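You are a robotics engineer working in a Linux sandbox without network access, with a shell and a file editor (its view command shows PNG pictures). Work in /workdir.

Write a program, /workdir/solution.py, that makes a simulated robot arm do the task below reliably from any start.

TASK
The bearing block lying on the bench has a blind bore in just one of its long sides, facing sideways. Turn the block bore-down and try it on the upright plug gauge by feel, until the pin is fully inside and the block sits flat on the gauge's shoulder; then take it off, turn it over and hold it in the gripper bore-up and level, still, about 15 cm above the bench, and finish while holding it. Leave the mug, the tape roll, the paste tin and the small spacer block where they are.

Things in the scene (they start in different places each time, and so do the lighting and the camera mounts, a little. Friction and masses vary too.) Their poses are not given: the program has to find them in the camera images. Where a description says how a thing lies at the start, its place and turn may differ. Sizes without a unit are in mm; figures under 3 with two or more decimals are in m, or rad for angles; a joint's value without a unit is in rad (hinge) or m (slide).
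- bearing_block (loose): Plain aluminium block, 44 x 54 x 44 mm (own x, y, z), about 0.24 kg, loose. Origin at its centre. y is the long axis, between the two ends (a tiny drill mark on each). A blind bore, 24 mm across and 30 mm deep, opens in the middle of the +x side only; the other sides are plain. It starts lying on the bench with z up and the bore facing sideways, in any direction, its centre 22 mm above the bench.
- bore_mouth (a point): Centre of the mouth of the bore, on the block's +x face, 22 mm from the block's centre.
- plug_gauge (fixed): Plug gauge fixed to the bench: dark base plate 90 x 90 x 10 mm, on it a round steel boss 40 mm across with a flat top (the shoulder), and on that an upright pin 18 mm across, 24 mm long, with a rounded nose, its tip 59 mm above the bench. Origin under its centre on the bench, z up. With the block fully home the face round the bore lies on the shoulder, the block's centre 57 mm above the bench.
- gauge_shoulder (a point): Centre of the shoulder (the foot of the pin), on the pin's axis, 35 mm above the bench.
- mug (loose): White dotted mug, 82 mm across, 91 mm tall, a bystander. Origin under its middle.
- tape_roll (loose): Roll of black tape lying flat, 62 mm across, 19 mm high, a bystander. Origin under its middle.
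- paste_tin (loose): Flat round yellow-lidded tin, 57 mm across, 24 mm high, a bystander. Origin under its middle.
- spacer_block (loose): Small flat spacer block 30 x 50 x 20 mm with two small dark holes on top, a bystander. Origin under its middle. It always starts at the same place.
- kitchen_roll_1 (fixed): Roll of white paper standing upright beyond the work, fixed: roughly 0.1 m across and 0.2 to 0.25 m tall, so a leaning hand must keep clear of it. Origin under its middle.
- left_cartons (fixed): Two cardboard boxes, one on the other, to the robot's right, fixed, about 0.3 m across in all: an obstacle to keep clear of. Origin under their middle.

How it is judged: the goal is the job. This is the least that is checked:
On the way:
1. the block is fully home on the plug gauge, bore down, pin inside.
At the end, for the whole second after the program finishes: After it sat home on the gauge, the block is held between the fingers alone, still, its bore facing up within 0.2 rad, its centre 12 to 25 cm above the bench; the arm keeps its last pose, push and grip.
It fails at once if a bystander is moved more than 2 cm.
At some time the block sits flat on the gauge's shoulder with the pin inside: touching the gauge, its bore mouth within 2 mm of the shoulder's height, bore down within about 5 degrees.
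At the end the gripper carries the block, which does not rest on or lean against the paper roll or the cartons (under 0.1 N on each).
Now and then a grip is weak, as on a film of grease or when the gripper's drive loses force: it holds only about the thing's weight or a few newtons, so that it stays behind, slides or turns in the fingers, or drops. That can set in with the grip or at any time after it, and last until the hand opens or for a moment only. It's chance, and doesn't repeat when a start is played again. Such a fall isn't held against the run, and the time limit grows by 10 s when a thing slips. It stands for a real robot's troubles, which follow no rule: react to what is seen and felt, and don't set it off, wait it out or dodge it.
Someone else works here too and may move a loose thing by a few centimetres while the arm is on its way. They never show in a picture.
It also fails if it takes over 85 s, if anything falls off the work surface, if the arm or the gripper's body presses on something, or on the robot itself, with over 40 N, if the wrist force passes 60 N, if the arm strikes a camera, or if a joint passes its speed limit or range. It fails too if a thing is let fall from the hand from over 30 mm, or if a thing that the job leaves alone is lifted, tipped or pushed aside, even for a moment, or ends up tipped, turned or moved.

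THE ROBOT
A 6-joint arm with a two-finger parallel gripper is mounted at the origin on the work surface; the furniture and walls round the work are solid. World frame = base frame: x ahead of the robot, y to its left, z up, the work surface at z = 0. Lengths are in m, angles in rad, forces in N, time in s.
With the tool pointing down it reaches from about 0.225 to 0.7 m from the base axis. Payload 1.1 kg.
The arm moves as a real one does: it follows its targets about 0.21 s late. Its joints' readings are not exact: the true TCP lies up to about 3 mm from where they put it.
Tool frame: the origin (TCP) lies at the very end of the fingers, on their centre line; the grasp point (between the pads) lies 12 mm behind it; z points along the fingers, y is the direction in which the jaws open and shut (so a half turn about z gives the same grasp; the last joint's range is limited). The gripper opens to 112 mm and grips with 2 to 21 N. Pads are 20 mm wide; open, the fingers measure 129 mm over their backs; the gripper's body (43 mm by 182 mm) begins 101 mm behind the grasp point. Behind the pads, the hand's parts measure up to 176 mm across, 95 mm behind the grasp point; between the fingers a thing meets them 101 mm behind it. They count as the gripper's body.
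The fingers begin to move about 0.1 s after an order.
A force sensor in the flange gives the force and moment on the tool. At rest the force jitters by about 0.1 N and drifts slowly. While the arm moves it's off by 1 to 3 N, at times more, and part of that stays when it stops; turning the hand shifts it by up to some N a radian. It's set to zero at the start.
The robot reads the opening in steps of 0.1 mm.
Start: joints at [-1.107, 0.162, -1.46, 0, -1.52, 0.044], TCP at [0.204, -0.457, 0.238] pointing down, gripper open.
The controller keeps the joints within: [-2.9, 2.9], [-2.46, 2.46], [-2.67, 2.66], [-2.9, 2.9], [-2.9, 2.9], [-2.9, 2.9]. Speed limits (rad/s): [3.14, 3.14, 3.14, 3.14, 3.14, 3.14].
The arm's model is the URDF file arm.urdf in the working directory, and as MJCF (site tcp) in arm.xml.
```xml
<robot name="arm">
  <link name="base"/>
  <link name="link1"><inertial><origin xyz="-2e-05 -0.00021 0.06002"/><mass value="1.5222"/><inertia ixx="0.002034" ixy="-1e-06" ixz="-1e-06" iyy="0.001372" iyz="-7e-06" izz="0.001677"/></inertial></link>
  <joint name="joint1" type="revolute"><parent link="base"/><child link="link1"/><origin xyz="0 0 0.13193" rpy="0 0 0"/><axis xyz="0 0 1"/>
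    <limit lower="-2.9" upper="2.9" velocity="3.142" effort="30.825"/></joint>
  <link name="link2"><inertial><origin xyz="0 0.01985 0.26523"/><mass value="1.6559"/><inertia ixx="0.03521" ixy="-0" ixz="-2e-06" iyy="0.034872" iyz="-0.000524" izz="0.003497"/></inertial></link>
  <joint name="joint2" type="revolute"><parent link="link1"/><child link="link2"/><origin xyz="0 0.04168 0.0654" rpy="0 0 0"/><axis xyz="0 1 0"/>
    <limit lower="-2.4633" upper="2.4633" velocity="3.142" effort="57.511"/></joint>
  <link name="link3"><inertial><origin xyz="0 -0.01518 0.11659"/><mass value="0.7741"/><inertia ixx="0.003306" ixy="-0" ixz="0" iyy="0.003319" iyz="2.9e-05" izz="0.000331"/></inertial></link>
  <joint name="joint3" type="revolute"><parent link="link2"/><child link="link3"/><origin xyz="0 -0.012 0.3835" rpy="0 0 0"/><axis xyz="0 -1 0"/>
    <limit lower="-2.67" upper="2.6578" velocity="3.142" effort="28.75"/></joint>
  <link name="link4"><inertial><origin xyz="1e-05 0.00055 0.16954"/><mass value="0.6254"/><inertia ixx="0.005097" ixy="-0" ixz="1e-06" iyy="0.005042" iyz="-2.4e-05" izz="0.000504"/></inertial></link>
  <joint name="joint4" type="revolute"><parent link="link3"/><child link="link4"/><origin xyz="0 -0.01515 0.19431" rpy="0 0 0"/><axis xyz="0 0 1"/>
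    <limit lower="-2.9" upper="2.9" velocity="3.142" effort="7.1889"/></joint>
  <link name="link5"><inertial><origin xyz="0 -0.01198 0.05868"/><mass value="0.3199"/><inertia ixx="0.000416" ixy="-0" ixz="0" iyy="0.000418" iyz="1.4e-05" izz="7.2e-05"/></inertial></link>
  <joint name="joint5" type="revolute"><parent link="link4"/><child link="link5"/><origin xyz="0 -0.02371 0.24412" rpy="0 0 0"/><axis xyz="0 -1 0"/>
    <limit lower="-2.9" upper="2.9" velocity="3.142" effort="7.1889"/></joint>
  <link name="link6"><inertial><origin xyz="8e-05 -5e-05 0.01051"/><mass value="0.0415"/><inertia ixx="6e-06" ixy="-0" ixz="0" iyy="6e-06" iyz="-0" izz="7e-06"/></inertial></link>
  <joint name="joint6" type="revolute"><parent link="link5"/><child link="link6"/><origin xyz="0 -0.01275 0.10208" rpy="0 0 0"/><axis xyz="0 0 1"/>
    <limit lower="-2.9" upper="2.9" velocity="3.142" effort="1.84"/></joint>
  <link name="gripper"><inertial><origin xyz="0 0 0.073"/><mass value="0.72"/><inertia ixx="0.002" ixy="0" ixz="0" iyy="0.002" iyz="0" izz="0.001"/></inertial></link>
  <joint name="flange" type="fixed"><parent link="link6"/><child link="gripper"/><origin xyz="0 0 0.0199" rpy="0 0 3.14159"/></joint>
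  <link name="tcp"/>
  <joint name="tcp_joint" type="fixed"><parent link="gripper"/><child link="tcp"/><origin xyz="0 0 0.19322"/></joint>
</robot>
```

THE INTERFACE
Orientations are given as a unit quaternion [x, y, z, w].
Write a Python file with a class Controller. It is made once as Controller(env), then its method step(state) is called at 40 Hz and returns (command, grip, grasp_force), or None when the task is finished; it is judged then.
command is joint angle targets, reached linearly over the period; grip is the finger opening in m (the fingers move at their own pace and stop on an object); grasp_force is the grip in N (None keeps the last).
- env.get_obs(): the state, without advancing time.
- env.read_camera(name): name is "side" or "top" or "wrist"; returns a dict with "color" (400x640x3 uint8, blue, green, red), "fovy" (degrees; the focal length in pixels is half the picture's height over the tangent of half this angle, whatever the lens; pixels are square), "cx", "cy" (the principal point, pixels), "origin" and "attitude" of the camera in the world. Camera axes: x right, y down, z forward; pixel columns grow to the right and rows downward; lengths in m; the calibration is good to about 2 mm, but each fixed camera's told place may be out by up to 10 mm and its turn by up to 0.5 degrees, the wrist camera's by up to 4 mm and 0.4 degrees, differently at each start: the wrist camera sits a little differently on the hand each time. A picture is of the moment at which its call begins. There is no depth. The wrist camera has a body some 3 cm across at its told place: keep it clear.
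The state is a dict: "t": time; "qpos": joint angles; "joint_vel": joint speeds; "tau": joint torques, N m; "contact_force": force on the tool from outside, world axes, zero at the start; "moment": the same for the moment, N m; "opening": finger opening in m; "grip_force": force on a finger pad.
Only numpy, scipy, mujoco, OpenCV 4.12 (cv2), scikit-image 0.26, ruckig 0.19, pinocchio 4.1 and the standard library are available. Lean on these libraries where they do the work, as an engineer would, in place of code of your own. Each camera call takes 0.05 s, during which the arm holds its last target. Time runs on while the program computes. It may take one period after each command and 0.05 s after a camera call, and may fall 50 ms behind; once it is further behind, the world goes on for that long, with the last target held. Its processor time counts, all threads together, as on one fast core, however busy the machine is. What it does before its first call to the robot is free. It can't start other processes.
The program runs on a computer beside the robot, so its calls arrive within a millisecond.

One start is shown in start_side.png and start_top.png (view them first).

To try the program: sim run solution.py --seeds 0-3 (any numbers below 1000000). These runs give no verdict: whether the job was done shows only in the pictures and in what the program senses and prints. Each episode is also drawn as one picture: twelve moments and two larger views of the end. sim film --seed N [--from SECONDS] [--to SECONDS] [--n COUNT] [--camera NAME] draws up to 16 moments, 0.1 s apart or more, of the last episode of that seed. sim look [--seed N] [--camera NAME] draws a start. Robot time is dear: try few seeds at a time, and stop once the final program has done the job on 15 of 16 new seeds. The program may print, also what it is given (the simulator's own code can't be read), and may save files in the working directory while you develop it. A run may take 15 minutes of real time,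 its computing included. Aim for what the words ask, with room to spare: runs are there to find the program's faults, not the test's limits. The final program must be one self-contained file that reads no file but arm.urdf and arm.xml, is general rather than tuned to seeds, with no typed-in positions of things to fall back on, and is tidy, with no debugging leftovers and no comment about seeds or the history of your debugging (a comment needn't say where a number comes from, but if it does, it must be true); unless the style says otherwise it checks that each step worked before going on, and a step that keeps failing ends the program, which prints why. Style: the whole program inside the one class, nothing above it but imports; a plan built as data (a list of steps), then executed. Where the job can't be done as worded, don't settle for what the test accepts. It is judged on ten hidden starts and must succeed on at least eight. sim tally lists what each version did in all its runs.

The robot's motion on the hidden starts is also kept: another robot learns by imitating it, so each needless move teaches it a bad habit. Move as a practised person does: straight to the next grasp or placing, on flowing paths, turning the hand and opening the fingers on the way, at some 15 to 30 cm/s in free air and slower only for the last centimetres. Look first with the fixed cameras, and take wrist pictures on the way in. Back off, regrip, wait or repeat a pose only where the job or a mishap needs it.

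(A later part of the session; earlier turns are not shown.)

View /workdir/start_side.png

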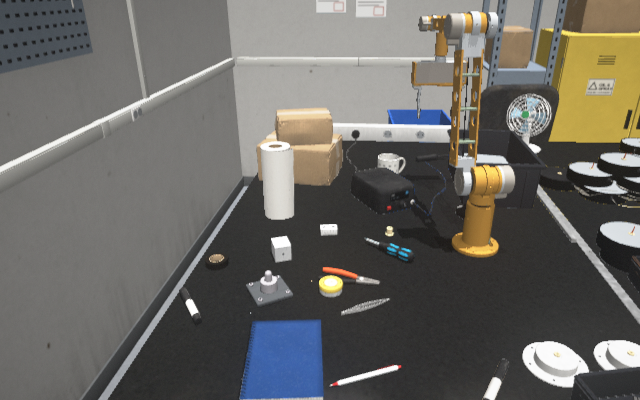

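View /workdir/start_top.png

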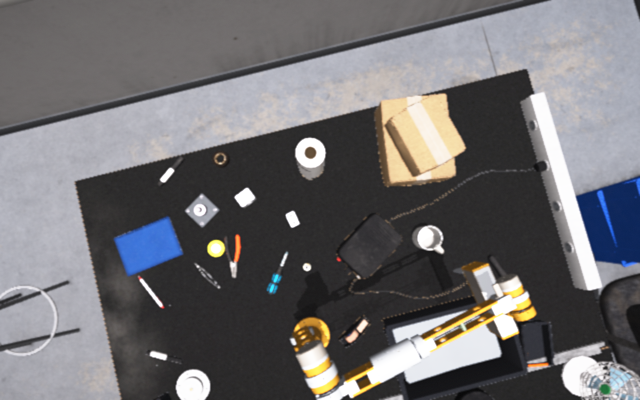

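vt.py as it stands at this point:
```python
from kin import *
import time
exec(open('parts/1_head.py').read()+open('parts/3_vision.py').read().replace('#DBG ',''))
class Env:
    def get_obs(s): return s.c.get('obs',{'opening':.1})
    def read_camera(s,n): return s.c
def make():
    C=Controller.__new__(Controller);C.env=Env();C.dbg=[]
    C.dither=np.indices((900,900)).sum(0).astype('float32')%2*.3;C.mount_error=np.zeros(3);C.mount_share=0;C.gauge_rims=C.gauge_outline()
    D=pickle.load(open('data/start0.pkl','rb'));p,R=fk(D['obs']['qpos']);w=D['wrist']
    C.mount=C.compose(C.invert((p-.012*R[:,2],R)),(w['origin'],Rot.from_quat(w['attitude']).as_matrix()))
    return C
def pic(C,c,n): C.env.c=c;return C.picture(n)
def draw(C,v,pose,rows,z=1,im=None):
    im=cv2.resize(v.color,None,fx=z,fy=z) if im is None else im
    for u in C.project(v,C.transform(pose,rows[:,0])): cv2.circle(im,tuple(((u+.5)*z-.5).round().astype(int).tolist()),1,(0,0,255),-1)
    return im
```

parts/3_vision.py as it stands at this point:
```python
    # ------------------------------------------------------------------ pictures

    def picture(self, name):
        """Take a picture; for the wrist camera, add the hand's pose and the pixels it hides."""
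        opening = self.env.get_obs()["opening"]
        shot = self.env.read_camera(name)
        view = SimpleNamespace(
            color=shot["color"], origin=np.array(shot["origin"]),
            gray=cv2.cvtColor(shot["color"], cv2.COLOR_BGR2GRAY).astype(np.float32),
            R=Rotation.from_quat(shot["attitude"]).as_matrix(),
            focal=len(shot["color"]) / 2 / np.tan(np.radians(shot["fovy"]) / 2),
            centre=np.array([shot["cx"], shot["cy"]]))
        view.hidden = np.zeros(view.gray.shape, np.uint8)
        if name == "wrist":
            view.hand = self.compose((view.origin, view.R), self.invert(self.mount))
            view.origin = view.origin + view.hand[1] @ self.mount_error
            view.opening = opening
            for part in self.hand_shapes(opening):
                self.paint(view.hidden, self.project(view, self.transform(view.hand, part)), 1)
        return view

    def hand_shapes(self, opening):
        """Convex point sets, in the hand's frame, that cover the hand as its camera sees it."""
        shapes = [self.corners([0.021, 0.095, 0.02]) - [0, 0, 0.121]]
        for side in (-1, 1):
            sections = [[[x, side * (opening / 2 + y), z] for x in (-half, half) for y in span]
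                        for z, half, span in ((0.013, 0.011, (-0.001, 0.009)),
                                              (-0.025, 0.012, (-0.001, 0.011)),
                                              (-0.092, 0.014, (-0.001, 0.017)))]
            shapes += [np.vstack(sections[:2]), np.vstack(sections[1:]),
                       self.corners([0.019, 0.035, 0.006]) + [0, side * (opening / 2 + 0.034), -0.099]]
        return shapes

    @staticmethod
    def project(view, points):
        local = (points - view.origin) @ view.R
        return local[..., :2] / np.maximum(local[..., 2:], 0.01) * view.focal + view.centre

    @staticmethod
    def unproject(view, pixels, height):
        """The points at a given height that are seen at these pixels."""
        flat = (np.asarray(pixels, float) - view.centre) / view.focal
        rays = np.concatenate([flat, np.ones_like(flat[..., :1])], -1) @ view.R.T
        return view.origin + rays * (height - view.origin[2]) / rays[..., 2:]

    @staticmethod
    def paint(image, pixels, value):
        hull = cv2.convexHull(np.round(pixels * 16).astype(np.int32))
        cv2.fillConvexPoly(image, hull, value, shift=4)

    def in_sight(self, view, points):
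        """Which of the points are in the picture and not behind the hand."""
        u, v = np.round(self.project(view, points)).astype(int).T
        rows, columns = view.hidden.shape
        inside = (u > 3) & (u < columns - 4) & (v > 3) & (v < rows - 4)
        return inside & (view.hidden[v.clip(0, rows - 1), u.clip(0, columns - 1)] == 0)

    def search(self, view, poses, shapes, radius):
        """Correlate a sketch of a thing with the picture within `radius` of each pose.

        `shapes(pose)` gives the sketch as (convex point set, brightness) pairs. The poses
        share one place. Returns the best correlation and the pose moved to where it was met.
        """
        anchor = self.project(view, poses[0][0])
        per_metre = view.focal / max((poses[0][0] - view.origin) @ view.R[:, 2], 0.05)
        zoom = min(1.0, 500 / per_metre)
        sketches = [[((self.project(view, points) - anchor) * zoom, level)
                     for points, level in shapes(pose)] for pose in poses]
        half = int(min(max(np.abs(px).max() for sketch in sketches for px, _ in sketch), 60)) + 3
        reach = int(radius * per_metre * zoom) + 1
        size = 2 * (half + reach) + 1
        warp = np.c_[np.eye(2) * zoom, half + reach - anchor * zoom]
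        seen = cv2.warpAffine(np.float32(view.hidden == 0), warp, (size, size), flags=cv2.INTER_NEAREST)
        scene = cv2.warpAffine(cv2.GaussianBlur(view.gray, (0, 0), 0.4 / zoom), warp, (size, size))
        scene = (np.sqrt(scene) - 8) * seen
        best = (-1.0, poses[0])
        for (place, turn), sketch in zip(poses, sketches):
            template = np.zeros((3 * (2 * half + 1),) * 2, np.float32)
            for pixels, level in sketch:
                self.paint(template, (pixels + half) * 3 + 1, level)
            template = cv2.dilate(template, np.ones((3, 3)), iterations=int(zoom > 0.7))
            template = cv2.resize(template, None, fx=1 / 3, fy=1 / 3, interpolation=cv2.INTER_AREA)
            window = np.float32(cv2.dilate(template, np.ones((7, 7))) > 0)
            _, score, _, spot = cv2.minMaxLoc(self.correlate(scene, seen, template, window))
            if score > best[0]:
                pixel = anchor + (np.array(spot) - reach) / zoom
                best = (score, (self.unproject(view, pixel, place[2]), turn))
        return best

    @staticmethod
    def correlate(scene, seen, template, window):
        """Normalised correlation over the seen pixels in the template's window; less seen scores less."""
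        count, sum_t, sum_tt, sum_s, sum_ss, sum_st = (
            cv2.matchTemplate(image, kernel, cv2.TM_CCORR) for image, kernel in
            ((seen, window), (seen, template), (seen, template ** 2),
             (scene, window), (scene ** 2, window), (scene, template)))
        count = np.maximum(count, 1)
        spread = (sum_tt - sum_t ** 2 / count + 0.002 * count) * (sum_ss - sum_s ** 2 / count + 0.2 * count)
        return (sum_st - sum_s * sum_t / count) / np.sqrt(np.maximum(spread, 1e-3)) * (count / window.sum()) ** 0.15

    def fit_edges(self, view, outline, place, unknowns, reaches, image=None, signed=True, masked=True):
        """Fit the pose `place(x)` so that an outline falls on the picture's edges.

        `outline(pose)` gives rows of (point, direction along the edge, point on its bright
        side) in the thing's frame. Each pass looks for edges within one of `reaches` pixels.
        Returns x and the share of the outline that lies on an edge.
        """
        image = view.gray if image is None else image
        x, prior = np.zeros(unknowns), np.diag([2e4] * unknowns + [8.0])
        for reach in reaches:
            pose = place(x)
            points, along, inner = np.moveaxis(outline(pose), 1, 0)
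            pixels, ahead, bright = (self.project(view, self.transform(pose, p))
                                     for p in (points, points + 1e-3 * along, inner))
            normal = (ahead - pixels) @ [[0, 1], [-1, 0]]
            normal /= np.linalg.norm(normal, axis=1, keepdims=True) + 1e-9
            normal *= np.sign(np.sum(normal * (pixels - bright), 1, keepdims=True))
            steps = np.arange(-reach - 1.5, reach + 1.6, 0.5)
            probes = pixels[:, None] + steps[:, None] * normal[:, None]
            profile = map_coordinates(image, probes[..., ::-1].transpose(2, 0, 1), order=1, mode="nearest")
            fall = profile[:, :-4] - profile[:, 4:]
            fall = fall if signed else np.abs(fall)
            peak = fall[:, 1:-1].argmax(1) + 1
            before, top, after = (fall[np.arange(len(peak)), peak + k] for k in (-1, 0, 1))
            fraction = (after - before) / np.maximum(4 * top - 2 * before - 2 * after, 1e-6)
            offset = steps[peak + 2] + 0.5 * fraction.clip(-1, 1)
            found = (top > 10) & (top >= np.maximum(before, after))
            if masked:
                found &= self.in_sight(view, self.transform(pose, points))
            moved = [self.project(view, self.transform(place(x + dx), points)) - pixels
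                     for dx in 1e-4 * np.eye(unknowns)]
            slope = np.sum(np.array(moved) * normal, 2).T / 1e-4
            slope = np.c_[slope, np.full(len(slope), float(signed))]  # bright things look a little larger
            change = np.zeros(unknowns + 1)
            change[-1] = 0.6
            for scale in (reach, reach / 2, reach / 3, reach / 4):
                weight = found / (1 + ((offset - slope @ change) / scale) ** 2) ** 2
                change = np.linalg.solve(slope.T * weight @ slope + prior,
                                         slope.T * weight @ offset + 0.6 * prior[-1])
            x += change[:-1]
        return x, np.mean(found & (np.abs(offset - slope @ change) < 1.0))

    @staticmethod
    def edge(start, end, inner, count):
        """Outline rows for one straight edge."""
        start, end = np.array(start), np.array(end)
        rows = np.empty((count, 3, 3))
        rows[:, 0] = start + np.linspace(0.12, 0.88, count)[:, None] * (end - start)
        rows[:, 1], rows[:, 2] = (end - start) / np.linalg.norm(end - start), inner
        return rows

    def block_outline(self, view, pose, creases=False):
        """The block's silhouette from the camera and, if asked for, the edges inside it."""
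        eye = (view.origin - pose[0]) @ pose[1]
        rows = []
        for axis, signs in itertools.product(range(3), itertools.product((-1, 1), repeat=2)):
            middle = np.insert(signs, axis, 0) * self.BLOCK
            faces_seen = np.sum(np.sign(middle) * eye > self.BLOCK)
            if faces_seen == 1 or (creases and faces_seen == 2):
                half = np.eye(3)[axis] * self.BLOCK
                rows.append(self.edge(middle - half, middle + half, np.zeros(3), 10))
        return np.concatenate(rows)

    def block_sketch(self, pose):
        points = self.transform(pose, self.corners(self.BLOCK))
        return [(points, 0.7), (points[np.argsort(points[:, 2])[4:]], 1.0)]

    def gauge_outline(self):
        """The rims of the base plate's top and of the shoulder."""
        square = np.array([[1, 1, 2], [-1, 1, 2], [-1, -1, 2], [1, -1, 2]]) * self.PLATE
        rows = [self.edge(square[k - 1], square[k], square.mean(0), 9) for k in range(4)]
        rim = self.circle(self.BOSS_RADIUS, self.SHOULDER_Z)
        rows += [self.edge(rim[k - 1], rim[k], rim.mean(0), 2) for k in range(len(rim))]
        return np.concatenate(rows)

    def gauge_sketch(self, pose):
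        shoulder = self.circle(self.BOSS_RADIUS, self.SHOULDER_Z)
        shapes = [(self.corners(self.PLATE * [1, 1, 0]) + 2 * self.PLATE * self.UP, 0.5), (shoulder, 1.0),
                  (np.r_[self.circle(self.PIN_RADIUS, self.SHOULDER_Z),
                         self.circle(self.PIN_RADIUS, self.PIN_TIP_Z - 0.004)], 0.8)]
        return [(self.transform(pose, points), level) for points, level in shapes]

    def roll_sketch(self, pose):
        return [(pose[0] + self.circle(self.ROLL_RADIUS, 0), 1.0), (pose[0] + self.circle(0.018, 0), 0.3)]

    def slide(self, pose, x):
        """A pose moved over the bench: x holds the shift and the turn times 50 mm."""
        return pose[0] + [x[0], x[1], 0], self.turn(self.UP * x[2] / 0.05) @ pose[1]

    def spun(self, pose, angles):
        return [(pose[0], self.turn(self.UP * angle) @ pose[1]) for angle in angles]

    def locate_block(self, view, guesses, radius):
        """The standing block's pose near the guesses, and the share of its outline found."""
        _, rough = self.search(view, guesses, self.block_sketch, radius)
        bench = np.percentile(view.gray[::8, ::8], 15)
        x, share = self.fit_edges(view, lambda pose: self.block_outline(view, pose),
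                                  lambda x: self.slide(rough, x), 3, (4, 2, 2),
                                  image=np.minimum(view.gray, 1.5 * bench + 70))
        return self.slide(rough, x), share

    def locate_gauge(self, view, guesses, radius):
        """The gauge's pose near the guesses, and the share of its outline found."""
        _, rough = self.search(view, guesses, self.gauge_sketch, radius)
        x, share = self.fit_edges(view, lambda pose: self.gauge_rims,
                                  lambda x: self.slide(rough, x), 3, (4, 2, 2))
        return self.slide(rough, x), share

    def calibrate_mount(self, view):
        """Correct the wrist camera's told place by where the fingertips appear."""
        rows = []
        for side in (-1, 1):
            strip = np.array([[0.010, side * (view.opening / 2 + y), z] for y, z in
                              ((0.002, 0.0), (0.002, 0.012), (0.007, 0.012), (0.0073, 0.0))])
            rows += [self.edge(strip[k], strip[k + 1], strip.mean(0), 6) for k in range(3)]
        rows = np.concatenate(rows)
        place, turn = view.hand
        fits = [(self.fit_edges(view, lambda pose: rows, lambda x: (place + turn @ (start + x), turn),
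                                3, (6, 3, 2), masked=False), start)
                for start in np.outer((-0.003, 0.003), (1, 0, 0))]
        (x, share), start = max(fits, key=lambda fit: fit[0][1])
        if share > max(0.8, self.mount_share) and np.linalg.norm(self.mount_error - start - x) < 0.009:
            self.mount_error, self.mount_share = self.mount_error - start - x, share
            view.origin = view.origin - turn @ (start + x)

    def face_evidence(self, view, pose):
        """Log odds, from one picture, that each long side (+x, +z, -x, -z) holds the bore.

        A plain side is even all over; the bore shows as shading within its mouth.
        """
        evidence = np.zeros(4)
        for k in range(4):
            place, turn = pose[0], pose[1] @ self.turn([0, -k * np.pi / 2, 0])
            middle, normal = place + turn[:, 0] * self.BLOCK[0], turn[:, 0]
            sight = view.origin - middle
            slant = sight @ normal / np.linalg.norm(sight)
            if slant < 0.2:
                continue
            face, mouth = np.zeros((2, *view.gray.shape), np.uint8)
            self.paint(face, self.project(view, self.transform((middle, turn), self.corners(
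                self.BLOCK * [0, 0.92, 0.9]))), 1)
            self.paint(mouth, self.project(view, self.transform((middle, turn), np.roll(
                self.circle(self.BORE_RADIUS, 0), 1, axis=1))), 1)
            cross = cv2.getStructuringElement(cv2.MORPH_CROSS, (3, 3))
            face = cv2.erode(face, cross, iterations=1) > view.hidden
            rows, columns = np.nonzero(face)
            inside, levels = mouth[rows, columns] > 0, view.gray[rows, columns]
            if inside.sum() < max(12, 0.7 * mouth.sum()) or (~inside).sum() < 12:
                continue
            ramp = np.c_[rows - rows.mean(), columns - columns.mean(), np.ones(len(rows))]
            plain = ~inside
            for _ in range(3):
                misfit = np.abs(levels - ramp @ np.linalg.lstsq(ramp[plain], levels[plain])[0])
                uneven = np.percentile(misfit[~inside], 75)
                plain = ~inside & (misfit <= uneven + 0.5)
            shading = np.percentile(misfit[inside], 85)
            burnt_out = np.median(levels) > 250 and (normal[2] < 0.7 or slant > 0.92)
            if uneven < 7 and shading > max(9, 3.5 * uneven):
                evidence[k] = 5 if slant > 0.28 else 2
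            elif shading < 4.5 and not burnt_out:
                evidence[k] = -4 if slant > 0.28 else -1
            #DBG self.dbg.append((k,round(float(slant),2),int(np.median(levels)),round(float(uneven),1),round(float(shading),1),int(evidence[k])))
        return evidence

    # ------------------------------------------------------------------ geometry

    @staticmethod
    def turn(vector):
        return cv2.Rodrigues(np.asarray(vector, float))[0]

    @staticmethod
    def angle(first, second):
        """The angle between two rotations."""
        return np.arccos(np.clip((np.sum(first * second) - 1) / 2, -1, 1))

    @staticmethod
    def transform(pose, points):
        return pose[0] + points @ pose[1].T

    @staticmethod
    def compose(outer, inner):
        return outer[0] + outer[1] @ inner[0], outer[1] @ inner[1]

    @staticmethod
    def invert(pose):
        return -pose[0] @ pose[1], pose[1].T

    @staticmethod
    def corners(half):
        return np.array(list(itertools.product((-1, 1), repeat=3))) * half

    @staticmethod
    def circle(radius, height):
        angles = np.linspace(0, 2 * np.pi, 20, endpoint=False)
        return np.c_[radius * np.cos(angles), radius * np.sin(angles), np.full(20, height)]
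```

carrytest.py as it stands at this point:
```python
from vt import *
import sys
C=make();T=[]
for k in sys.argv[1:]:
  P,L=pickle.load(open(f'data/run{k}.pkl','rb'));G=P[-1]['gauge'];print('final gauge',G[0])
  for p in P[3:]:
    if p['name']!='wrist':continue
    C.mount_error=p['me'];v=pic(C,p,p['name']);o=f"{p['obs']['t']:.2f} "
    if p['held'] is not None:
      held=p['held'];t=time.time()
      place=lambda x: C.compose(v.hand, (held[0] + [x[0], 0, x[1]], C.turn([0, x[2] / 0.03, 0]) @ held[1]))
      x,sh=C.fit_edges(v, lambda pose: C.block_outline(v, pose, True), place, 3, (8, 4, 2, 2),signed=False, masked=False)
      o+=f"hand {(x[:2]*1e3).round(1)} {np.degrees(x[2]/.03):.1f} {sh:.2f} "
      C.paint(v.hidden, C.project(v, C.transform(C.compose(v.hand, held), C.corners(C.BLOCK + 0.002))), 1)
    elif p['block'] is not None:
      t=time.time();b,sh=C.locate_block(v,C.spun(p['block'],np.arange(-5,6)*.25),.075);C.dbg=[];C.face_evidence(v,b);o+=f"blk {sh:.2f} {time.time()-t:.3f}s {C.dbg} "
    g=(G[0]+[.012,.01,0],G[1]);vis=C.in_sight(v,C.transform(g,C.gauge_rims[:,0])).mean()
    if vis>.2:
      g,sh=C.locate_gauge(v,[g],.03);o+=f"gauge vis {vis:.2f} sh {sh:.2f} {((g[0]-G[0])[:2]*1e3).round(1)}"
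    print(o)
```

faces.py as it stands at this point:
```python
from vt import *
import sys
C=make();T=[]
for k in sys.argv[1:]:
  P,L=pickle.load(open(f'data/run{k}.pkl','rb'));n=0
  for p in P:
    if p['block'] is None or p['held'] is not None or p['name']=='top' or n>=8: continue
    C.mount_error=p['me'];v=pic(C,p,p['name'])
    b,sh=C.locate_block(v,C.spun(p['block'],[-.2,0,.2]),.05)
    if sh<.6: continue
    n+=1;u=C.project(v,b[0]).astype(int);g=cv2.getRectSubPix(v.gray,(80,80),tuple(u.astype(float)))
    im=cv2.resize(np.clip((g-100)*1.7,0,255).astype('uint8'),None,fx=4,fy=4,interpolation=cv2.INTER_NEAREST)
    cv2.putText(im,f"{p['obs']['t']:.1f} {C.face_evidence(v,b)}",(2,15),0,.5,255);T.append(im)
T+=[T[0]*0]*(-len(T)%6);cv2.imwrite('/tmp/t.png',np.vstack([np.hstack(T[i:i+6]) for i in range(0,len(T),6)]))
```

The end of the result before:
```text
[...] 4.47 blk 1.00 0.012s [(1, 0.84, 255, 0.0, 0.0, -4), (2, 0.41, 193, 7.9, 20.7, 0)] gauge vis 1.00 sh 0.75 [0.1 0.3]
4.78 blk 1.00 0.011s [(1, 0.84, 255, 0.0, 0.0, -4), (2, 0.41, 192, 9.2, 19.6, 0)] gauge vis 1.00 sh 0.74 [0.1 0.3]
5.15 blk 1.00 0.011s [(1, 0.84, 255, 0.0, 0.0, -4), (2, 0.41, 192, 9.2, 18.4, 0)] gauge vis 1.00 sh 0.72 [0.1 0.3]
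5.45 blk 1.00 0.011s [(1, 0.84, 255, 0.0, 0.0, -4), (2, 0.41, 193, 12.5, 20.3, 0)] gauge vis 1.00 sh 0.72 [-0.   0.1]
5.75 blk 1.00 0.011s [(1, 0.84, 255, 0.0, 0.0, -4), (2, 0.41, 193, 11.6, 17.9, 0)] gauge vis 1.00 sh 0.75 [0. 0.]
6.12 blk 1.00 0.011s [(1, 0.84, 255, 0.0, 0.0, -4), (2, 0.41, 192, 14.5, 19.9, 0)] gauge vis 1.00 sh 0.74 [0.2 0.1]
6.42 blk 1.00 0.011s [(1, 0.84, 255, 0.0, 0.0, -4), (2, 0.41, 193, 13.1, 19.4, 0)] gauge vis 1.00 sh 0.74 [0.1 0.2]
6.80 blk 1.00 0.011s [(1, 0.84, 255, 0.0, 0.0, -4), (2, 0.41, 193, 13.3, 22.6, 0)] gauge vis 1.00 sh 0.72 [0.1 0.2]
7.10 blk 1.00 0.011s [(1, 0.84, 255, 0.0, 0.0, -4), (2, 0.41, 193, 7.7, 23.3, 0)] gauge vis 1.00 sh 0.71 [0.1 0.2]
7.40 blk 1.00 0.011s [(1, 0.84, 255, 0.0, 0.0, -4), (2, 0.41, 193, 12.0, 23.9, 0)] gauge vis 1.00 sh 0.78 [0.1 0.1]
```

```bash
cd /workdir; python - <<'E'
s=open('parts/3_vision.py').read()
a=s.index("            face, mouth = np.zeros");b=s.index("            burnt_out")
s=s[:a]+'''            region = np.zeros(view.gray.shape, np.uint8)
            self.paint(region, self.project(view, self.transform((middle, turn), self.corners(
                self.BLOCK * [0, 1, 1]))), 1)
            rows, columns = np.nonzero(cv2.erode(region, np.ones((4, 4))) > view.hidden)
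            rays = self.unproject(view, np.c_[columns, rows], 0) - view.origin
            _, y, z = ((sight - rays * (sight @ normal) / (rays @ normal)[:, None]) @ turn).T
            pixel = np.linalg.norm(sight) / view.focal
            inside = np.hypot(y, z) < self.BORE_RADIUS
            around = (np.hypot(y, z) > self.BORE_RADIUS + 0.002) & (np.abs(y) < 0.022) & (np.abs(z) < 0.016)
            if inside.sum() < max(12, 2.4 * slant * (self.BORE_RADIUS / pixel) ** 2) or around.sum() < 8:
                continue
            levels, ramp = view.gray[rows, columns], np.c_[y, z, np.ones(len(y))]
            misfit = np.abs(levels - ramp @ np.linalg.lstsq(ramp[around], levels[around])[0])
            uneven, shading = np.percentile(misfit[around], 85), np.percentile(misfit[inside], 85)
'''+s[b:]
s=s.replace("cv2.erode(region, np.ones((4, 4)))","cv2.erode(region, np.ones((3, 3)))")
s=s.replace("if uneven < 7 and shading > max(9, 3.5 * uneven):","if shading > max(8, 2.5 * uneven):")
s=s.replace("""        return x, np.mean(found & (np.abs(offset - slope @ change) < 1.0))""","""        tolerance = max(1.0, 9e-4 * view.focal / np.linalg.norm(pose[0] - view.origin))
        return x, np.mean(found & (np.abs(offset - slope @ change) < tolerance))""")
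s=s.replace('''        _, rough = self.search(view, guesses, self.gauge_sketch, radius)
''','''        score, rough = self.search(view, guesses, self.gauge_sketch, radius)
        #DBG self.sc=score;self.rough=rough
''')
open('parts/3_vision.py','w').write(s)
s=open('carrytest.py').read().replace('sh {sh:.2f} {((g','sh {sh:.2f} ncc {C.sc:.2f} {((C.rough[0]-G[0])[:2]*1e3).round(1)} {((g').replace("    print(o)","""      if len(T)<24 and vis>.3:
        u=C.project(v,G[0]+[0,0,.02]);T.append(cv2.getRectSubPix(draw(C,v,g,C.gauge_rims,2),(320,320),tuple(u*2)));cv2.putText(T[-1],o[:5],(2,15),0,.6,(0,255,0))
    print(o)""")+"T+=[T[0]*0]*(-len(T)%6);cv2.imwrite('/tmp/t.png',np.vstack([np.hstack(T[i:i+6]) for i in range(0,len(T),6)]))\n"
open('carrytest.py','w').write(s)
E
python vtest.py | cut -c1-170 | head -12; python carrytest.py 0 1 | awk 'NR<14 || (NR>24 && NR<78)'
```

View /tmp/t.png

```text
3 [0.94 0.83 0.91 0.73 1.   0.87 1.  ] [0.4592 0.2576] 0.09 [(0, 0.23, 142, 1.2, 1.8, -1), (1, 0.49, 254, 0.0, 0.0, -4)] 0.164
4 [0.94 0.82 0.9  0.74 1.   1.   1.  ] [0.5006 0.2292] 0.02 [(1, 0.48, 255, 1.6, 1.1, -4)] 0.141
5 [0.93 0.81 0.87 0.7  1.   0.82 1.  ] [0.4472 0.326 ] 0.0 [(0, 0.54, 157, 5.5, 44.0, 5), (1, 0.52, 255, 0.0, 0.0, -4)] 0.146
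6 [0.96 0.8  0.9  0.7  1.   0.86 0.88] [0.5191 0.1158] 0.03 [(0, 0.65, 197, 6.4, 22.7, 5), (1, 0.44, 255, 0.0, 0.0, -4)] 0.143
7 [0.92 0.57 0.89 0.76 1.   0.99 1.  ] [0.5045 0.3704] 0.06 [(0, 0.82, 162, 2.3, 2.2, -4), (1, 0.52, 255, 0.0, 0.0, -4)] 0.154
8 [0.94 0.58 0.88 0.71 1.   0.91 1.  ] [0.4441 0.2256] 0.04 [(0, 0.76, 223, 3.4, 41.1, 5), (1, 0.48, 255, 0.0, 0.0, -4)] 0.162
9 [0.93 0.82 0.9  0.7  1.   0.89 1.  ] [0.5798 0.1968] 0.09 [(0, 0.51, 188, 1.9, 1.9, -4), (1, 0.46, 255, 0.0, 0.0, -4)] 0.143
10 [0.95 0.3  0.91 0.71 1.   0.99 1.  ] [0.4784 0.2425] 0.03 [(1, 0.48, 253, 0.7, 0.8, -4), (2, 0.39, 185, 4.1, 19.1, 5)] 0.143
11 [0.93 0.31 0.87 0.73 1.   0.93 0.77] [0.5423 0.1429] 0.01 [(1, 0.45, 248, 0.8, 1.3, -4)] 0.145
12 [0.94 0.6  0.9  0.71 1.   0.87 1.  ] [0.5862 0.2794] 0.04 [(1, 0.49, 255, 0.0, 0.0, -4)] 0.143
13 [0.91 0.35 0.91 0.74 1.   0.95 0.78] [0.4445 0.1638] 0.0 [(0, 0.86, 194, 1.9, 1.5, -4), (1, 0.49, 255, 0.0, 0.0, -4)] 0.155
14 [0.94 0.84 0.91 0.73 1.   0.95 1.  ] [0.4205 0.0935] 0.01 [(0, 0.84, 169, 1.2, 1.3, -4), (1, 0.46, 252, 2.5, 1.6, -4)] 0.16
final gauge [0.4605 0.3708 0.    ]
0.62 blk 0.00 0.028s [] 
1.07 blk 0.00 0.025s [] 
1.52 blk 0.17 0.026s [] 
1.98 blk 0.37 0.026s [(2, 0.29, 246, 1.6, 1.3, -4)] 
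2.42 blk 0.63 0.026s [(1, 0.66, 255, 0.0, 0.0, -4), (2, 0.32, 249, 0.9, 0.8, -4)] 
2.88 blk 0.62 0.026s [(1, 0.77, 255, 0.0, 0.0, -4), (2, 0.34, 248, 0.7, 1.0, -4)] gauge vis 0.76 sh 0.34 ncc 0.79 [-3.  -5.3] [-1.  -4.6]
2.98 blk 0.82 0.012s [(2, 0.34, 247, 0.9, 0.9, -4)] gauge vis 0.67 sh 0.24 ncc 0.78 [-4.4 -3.5] [-3.5 -2.8]
3.23 blk 0.92 0.013s [(1, 0.86, 255, 0.0, 0.0, -4), (2, 0.34, 241, 1.2, 1.3, -4)] gauge vis 0.49 sh 0.17 ncc 0.79 [-3.1 -2.3] [-2.7 -1.8]
3.48 blk 1.00 0.013s [(1, 0.88, 255, 0.0, 0.0, -4), (2, 0.34, 240, 1.3, 1.6, -4)] gauge vis 0.37 sh 0.17 ncc 0.74 [-0.1 -2.8] [-2.3 -1.8]
3.73 blk 1.00 0.011s [(1, 0.86, 255, 0.1, 0.1, -4), (2, 0.37, 228, 1.7, 1.8, -4)] gauge vis 0.28 sh 0.17 ncc 0.71 [-1.2 -4.5] [-2.2 -2.8]
3.98 blk 1.00 0.012s [(1, 0.82, 255, 6.8, 6.6, 0), (2, 0.4, 192, 2.6, 2.8, -4)] 
4.22 blk 0.95 0.012s [(1, 0.8, 255, 6.5, 8.7, 0), (2, 0.42, 187, 2.6, 2.9, -4)] 
7.22 blk 0.93 0.013s [(1, 0.79, 255, 6.5, 8.6, 0), (2, 0.43, 188, 2.7, 3.0, -4)] 
8.00 hand [-1.4  3.2] -0.4 1.00 
8.45 hand [-1.4  3.3] -0.4 1.00 gauge vis 0.30 sh 0.17 ncc 0.75 [-4.  -3.9] [-2.3 -3.4]
8.90 hand [-1.5  3.4] -0.4 1.00 gauge vis 0.63 sh 0.30 ncc 0.80 [-2.6 -3.4] [-0.3 -2.3]
9.35 hand [-1.5  3.6] -0.5 0.99 gauge vis 0.61 sh 0.26 ncc 0.77 [-2.2 -0.4] [-0.1 -1.3]
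9.80 hand [-1.4  3.7] -0.0 0.86 gauge vis 0.21 sh 0.03 ncc 0.55 [-1.7  2. ] [-0.3 -0.9]
10.25 hand [-1.2  3.4] -0.4 0.86 
10.70 hand [-1.3  3.3] 1.0 0.99 
11.03 hand [-1.2  3.2] 1.2 0.99 gauge vis 0.33 sh 0.08 ncc 0.67 [0.1 4.6] [-0.2  2.6]
12.28 hand [-1.2  2.9] 0.3 0.97 gauge vis 0.36 sh 0.21 ncc 0.65 [-1.1  4.2] [-1.5  2.3]
12.80 hand [-1.2  3.1] 0.4 0.97 gauge vis 0.32 sh 0.17 ncc 0.64 [-1.   4.3] [-1.5  2.5]
13.25 hand [-1.2  3.1] 0.7 0.99 
13.70 hand [-1.3  3.2] 0.2 0.89 
14.15 hand [-1.5  3.5] -0.7 0.93 gauge vis 0.74 sh 0.38 ncc 0.83 [-2.1  0.2] [-1.  -0.6]
14.60 hand [-1.3  3.5] -1.0 1.00 gauge vis 1.00 sh 0.64 ncc 0.85 [-1.6 -1.6] [-0.4 -0.4]
14.75 hand [-1.3  3.6] -1.1 1.00 gauge vis 0.96 sh 0.64 ncc 0.83 [-2.  -0.4] [-0.2 -0.5]
16.75 blk 0.90 0.013s [(1, 0.8, 236, 15.6, 19.5, 0), (2, 0.42, 150, 2.5, 2.6, -4)] gauge vis 0.61 sh 0.17 ncc 0.73 [-1.  -3.5] [-1.7 -3.6]
17.20 blk 1.00 0.013s [(1, 0.88, 253, 1.3, 1.3, -4), (2, 0.35, 177, 2.4, 2.4, -4)] gauge vis 0.91 sh 0.66 ncc 0.80 [-1.5 -0.4] [0.2 0.1]
17.45 blk 0.98 0.013s [(1, 0.89, 255, 0.0, 0.0, -4), (2, 0.34, 211, 2.4, 2.8, -4)] gauge vis 0.93 sh 0.62 ncc 0.80 [-1.4 -0.7] [0.2 0.3]
17.70 blk 1.00 0.012s [(1, 0.89, 255, 0.0, 0.0, -4), (2, 0.34, 202, 2.4, 2.6, -4)] gauge vis 0.93 sh 0.63 ncc 0.80 [-1.4 -0.7] [0.4 0.1]
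17.95 blk 1.00 0.013s [(1, 0.86, 242, 6.9, 5.7, 0), (2, 0.37, 152, 2.2, 2.2, -4)] gauge vis 0.88 sh 0.33 ncc 0.78 [-1.5 -0.4] [ 0.2 -1.3]
18.20 blk 0.97 0.014s [(1, 0.82, 238, 11.8, 7.8, 0), (2, 0.41, 148, 2.4, 2.6, -4)] gauge vis 0.76 sh 0.26 ncc 0.75 [-0.4 -1.5] [-0.6 -1.4]
18.45 blk 0.73 0.013s [(1, 0.8, 237, 17.3, 18.1, 0), (2, 0.42, 149, 2.4, 2.4, -4)] gauge vis 0.67 sh 0.25 ncc 0.74 [-2.3 -2.1] [-0.7 -1.6]
18.70 blk 0.78 0.013s [(1, 0.79, 236, 17.4, 18.5, 0), (2, 0.43, 149, 2.4, 2.5, -4)] gauge vis 0.67 sh 0.18 ncc 0.73 [-1.1 -3.6] [-1.6 -3.8]
18.95 blk 0.75 0.014s [(1, 0.79, 237, 17.0, 18.6, 0), (2, 0.43, 149, 2.3, 2.6, -4)] gauge vis 0.67 sh 0.18 ncc 0.73 [-1.1 -3.7] [-1.6 -3.8]
19.77 hand [-1.   3.7] 0.0 1.00 gauge vis 0.64 sh 0.24 ncc 0.73 [-2.2 -2.3] [-0.7 -1.4]
20.23 hand [-1.   3.6] -0.0 1.00 gauge vis 0.61 sh 0.25 ncc 0.73 [-2. -2.] [-0.9 -1.3]
20.68 hand [-1.   3.8] 0.1 1.00 gauge vis 0.88 sh 0.64 ncc 0.81 [-1.1 -0.6] [-0.1  0.2]
21.12 hand [-0.7  3.3] -0.7 1.00 gauge vis 1.00 sh 0.66 ncc 0.85 [-0.4  0.2] [0.2 0.8]
21.57 hand [-1.1  3.6] -0.7 0.97 gauge vis 0.82 sh 0.43 ncc 0.83 [-1.4  0.2] [-0.   0.5]
22.02 hand [-0.9  3.6] -0.2 0.86 
22.48 hand [-0.7  3.2] 1.1 0.99 
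22.82 hand [-0.7  3.1] 1.3 1.00 gauge vis 0.24 sh 0.14 ncc 0.60 [-3.6  2.6] [-1.4 -0.4]
25.35 hand [-0.5  3. ] 0.8 0.91 
25.95 hand [-0.5  3. ] 1.4 0.91 
26.57 hand [-0.8  3.2] 1.1 1.00 gauge vis 0.37 sh 0.13 ncc 0.66 [2.9 5.2] [4.4 6.6]
27.20 hand [-1.4  4.8] -0.0 0.99 gauge vis 0.82 sh 0.21 ncc 0.69 [3.7 2.8] [1.6 2.8]
27.82 hand [-1.6  4.9] -0.4 0.97 gauge vis 0.63 sh 0.24 ncc 0.46 [5.3 6.1] [2.3 3. ]
28.45 hand [-0.7  3.9] 0.5 0.91 
28.52 hand [-0.8  4. ] 0.4 0.94 
28.98 hand [-0.1  3.5] 1.5 0.90 
final gauge [0.489  0.4269 0.    ]
0.47 blk 0.00 0.028s [] 
0.78 blk 0.00 0.025s [] 
1.07 blk 0.00 0.023s [] 
1.38 blk 0.43 0.023s [] 
1.70 blk 1.00 0.024s [(1, 0.56, 255, 0.0, 0.0, -4), (2, 0.73, 202, 5.1, 14.1, 5)] 
2.00 blk 1.00 0.025s [(1, 0.62, 255, 0.0, 0.0, -4), (2, 0.68, 209, 5.1, 12.3, 0)] gauge vis 1.00 sh 0.70 ncc 0.87 [-2.6  0.6] [-1.1 -0.5]
2.30 blk 1.00 0.012s [(1, 0.69, 255, 0.0, 0.0, -4), (2, 0.61, 204, 6.0, 10.3, 0)] gauge vis 1.00 sh 0.78 ncc 0.88 [-0.9 -0.8] [-0.8 -0.7]
2.60 blk 1.00 0.012s [(1, 0.75, 255, 0.0, 0.0, -4), (2, 0.52, 202, 7.5, 9.8, 0)] gauge vis 1.00 sh 0.75 ncc 0.89 [-1.7  0.5] [-0.5 -0.5]
2.90 blk 1.00 0.012s [(1, 0.8, 255, 0.0, 0.0, -4), (2, 0.45, 200, 7.7, 10.3, 0)] gauge vis 1.00 sh 0.78 ncc 0.89 [-0.5 -1.3] [-0.1 -0.2]
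3.20 blk 1.00 0.012s [(1, 0.81, 255, 0.0, 0.0, -4), (2, 0.43, 198, 8.3, 9.1, 0)] gauge vis 1.00 sh 0.78 ncc 0.90 [-1.1  0.8] [ 0.1 -0.4]
3.50 blk 1.00 0.011s [(1, 0.81, 255, 0.0, 0.0, -4), (2, 0.43, 198, 8.5, 12.4, 0)] gauge vis 1.00 sh 0.78 ncc 0.89 [-1.1  0.8] [ 0.1 -0.3]
```

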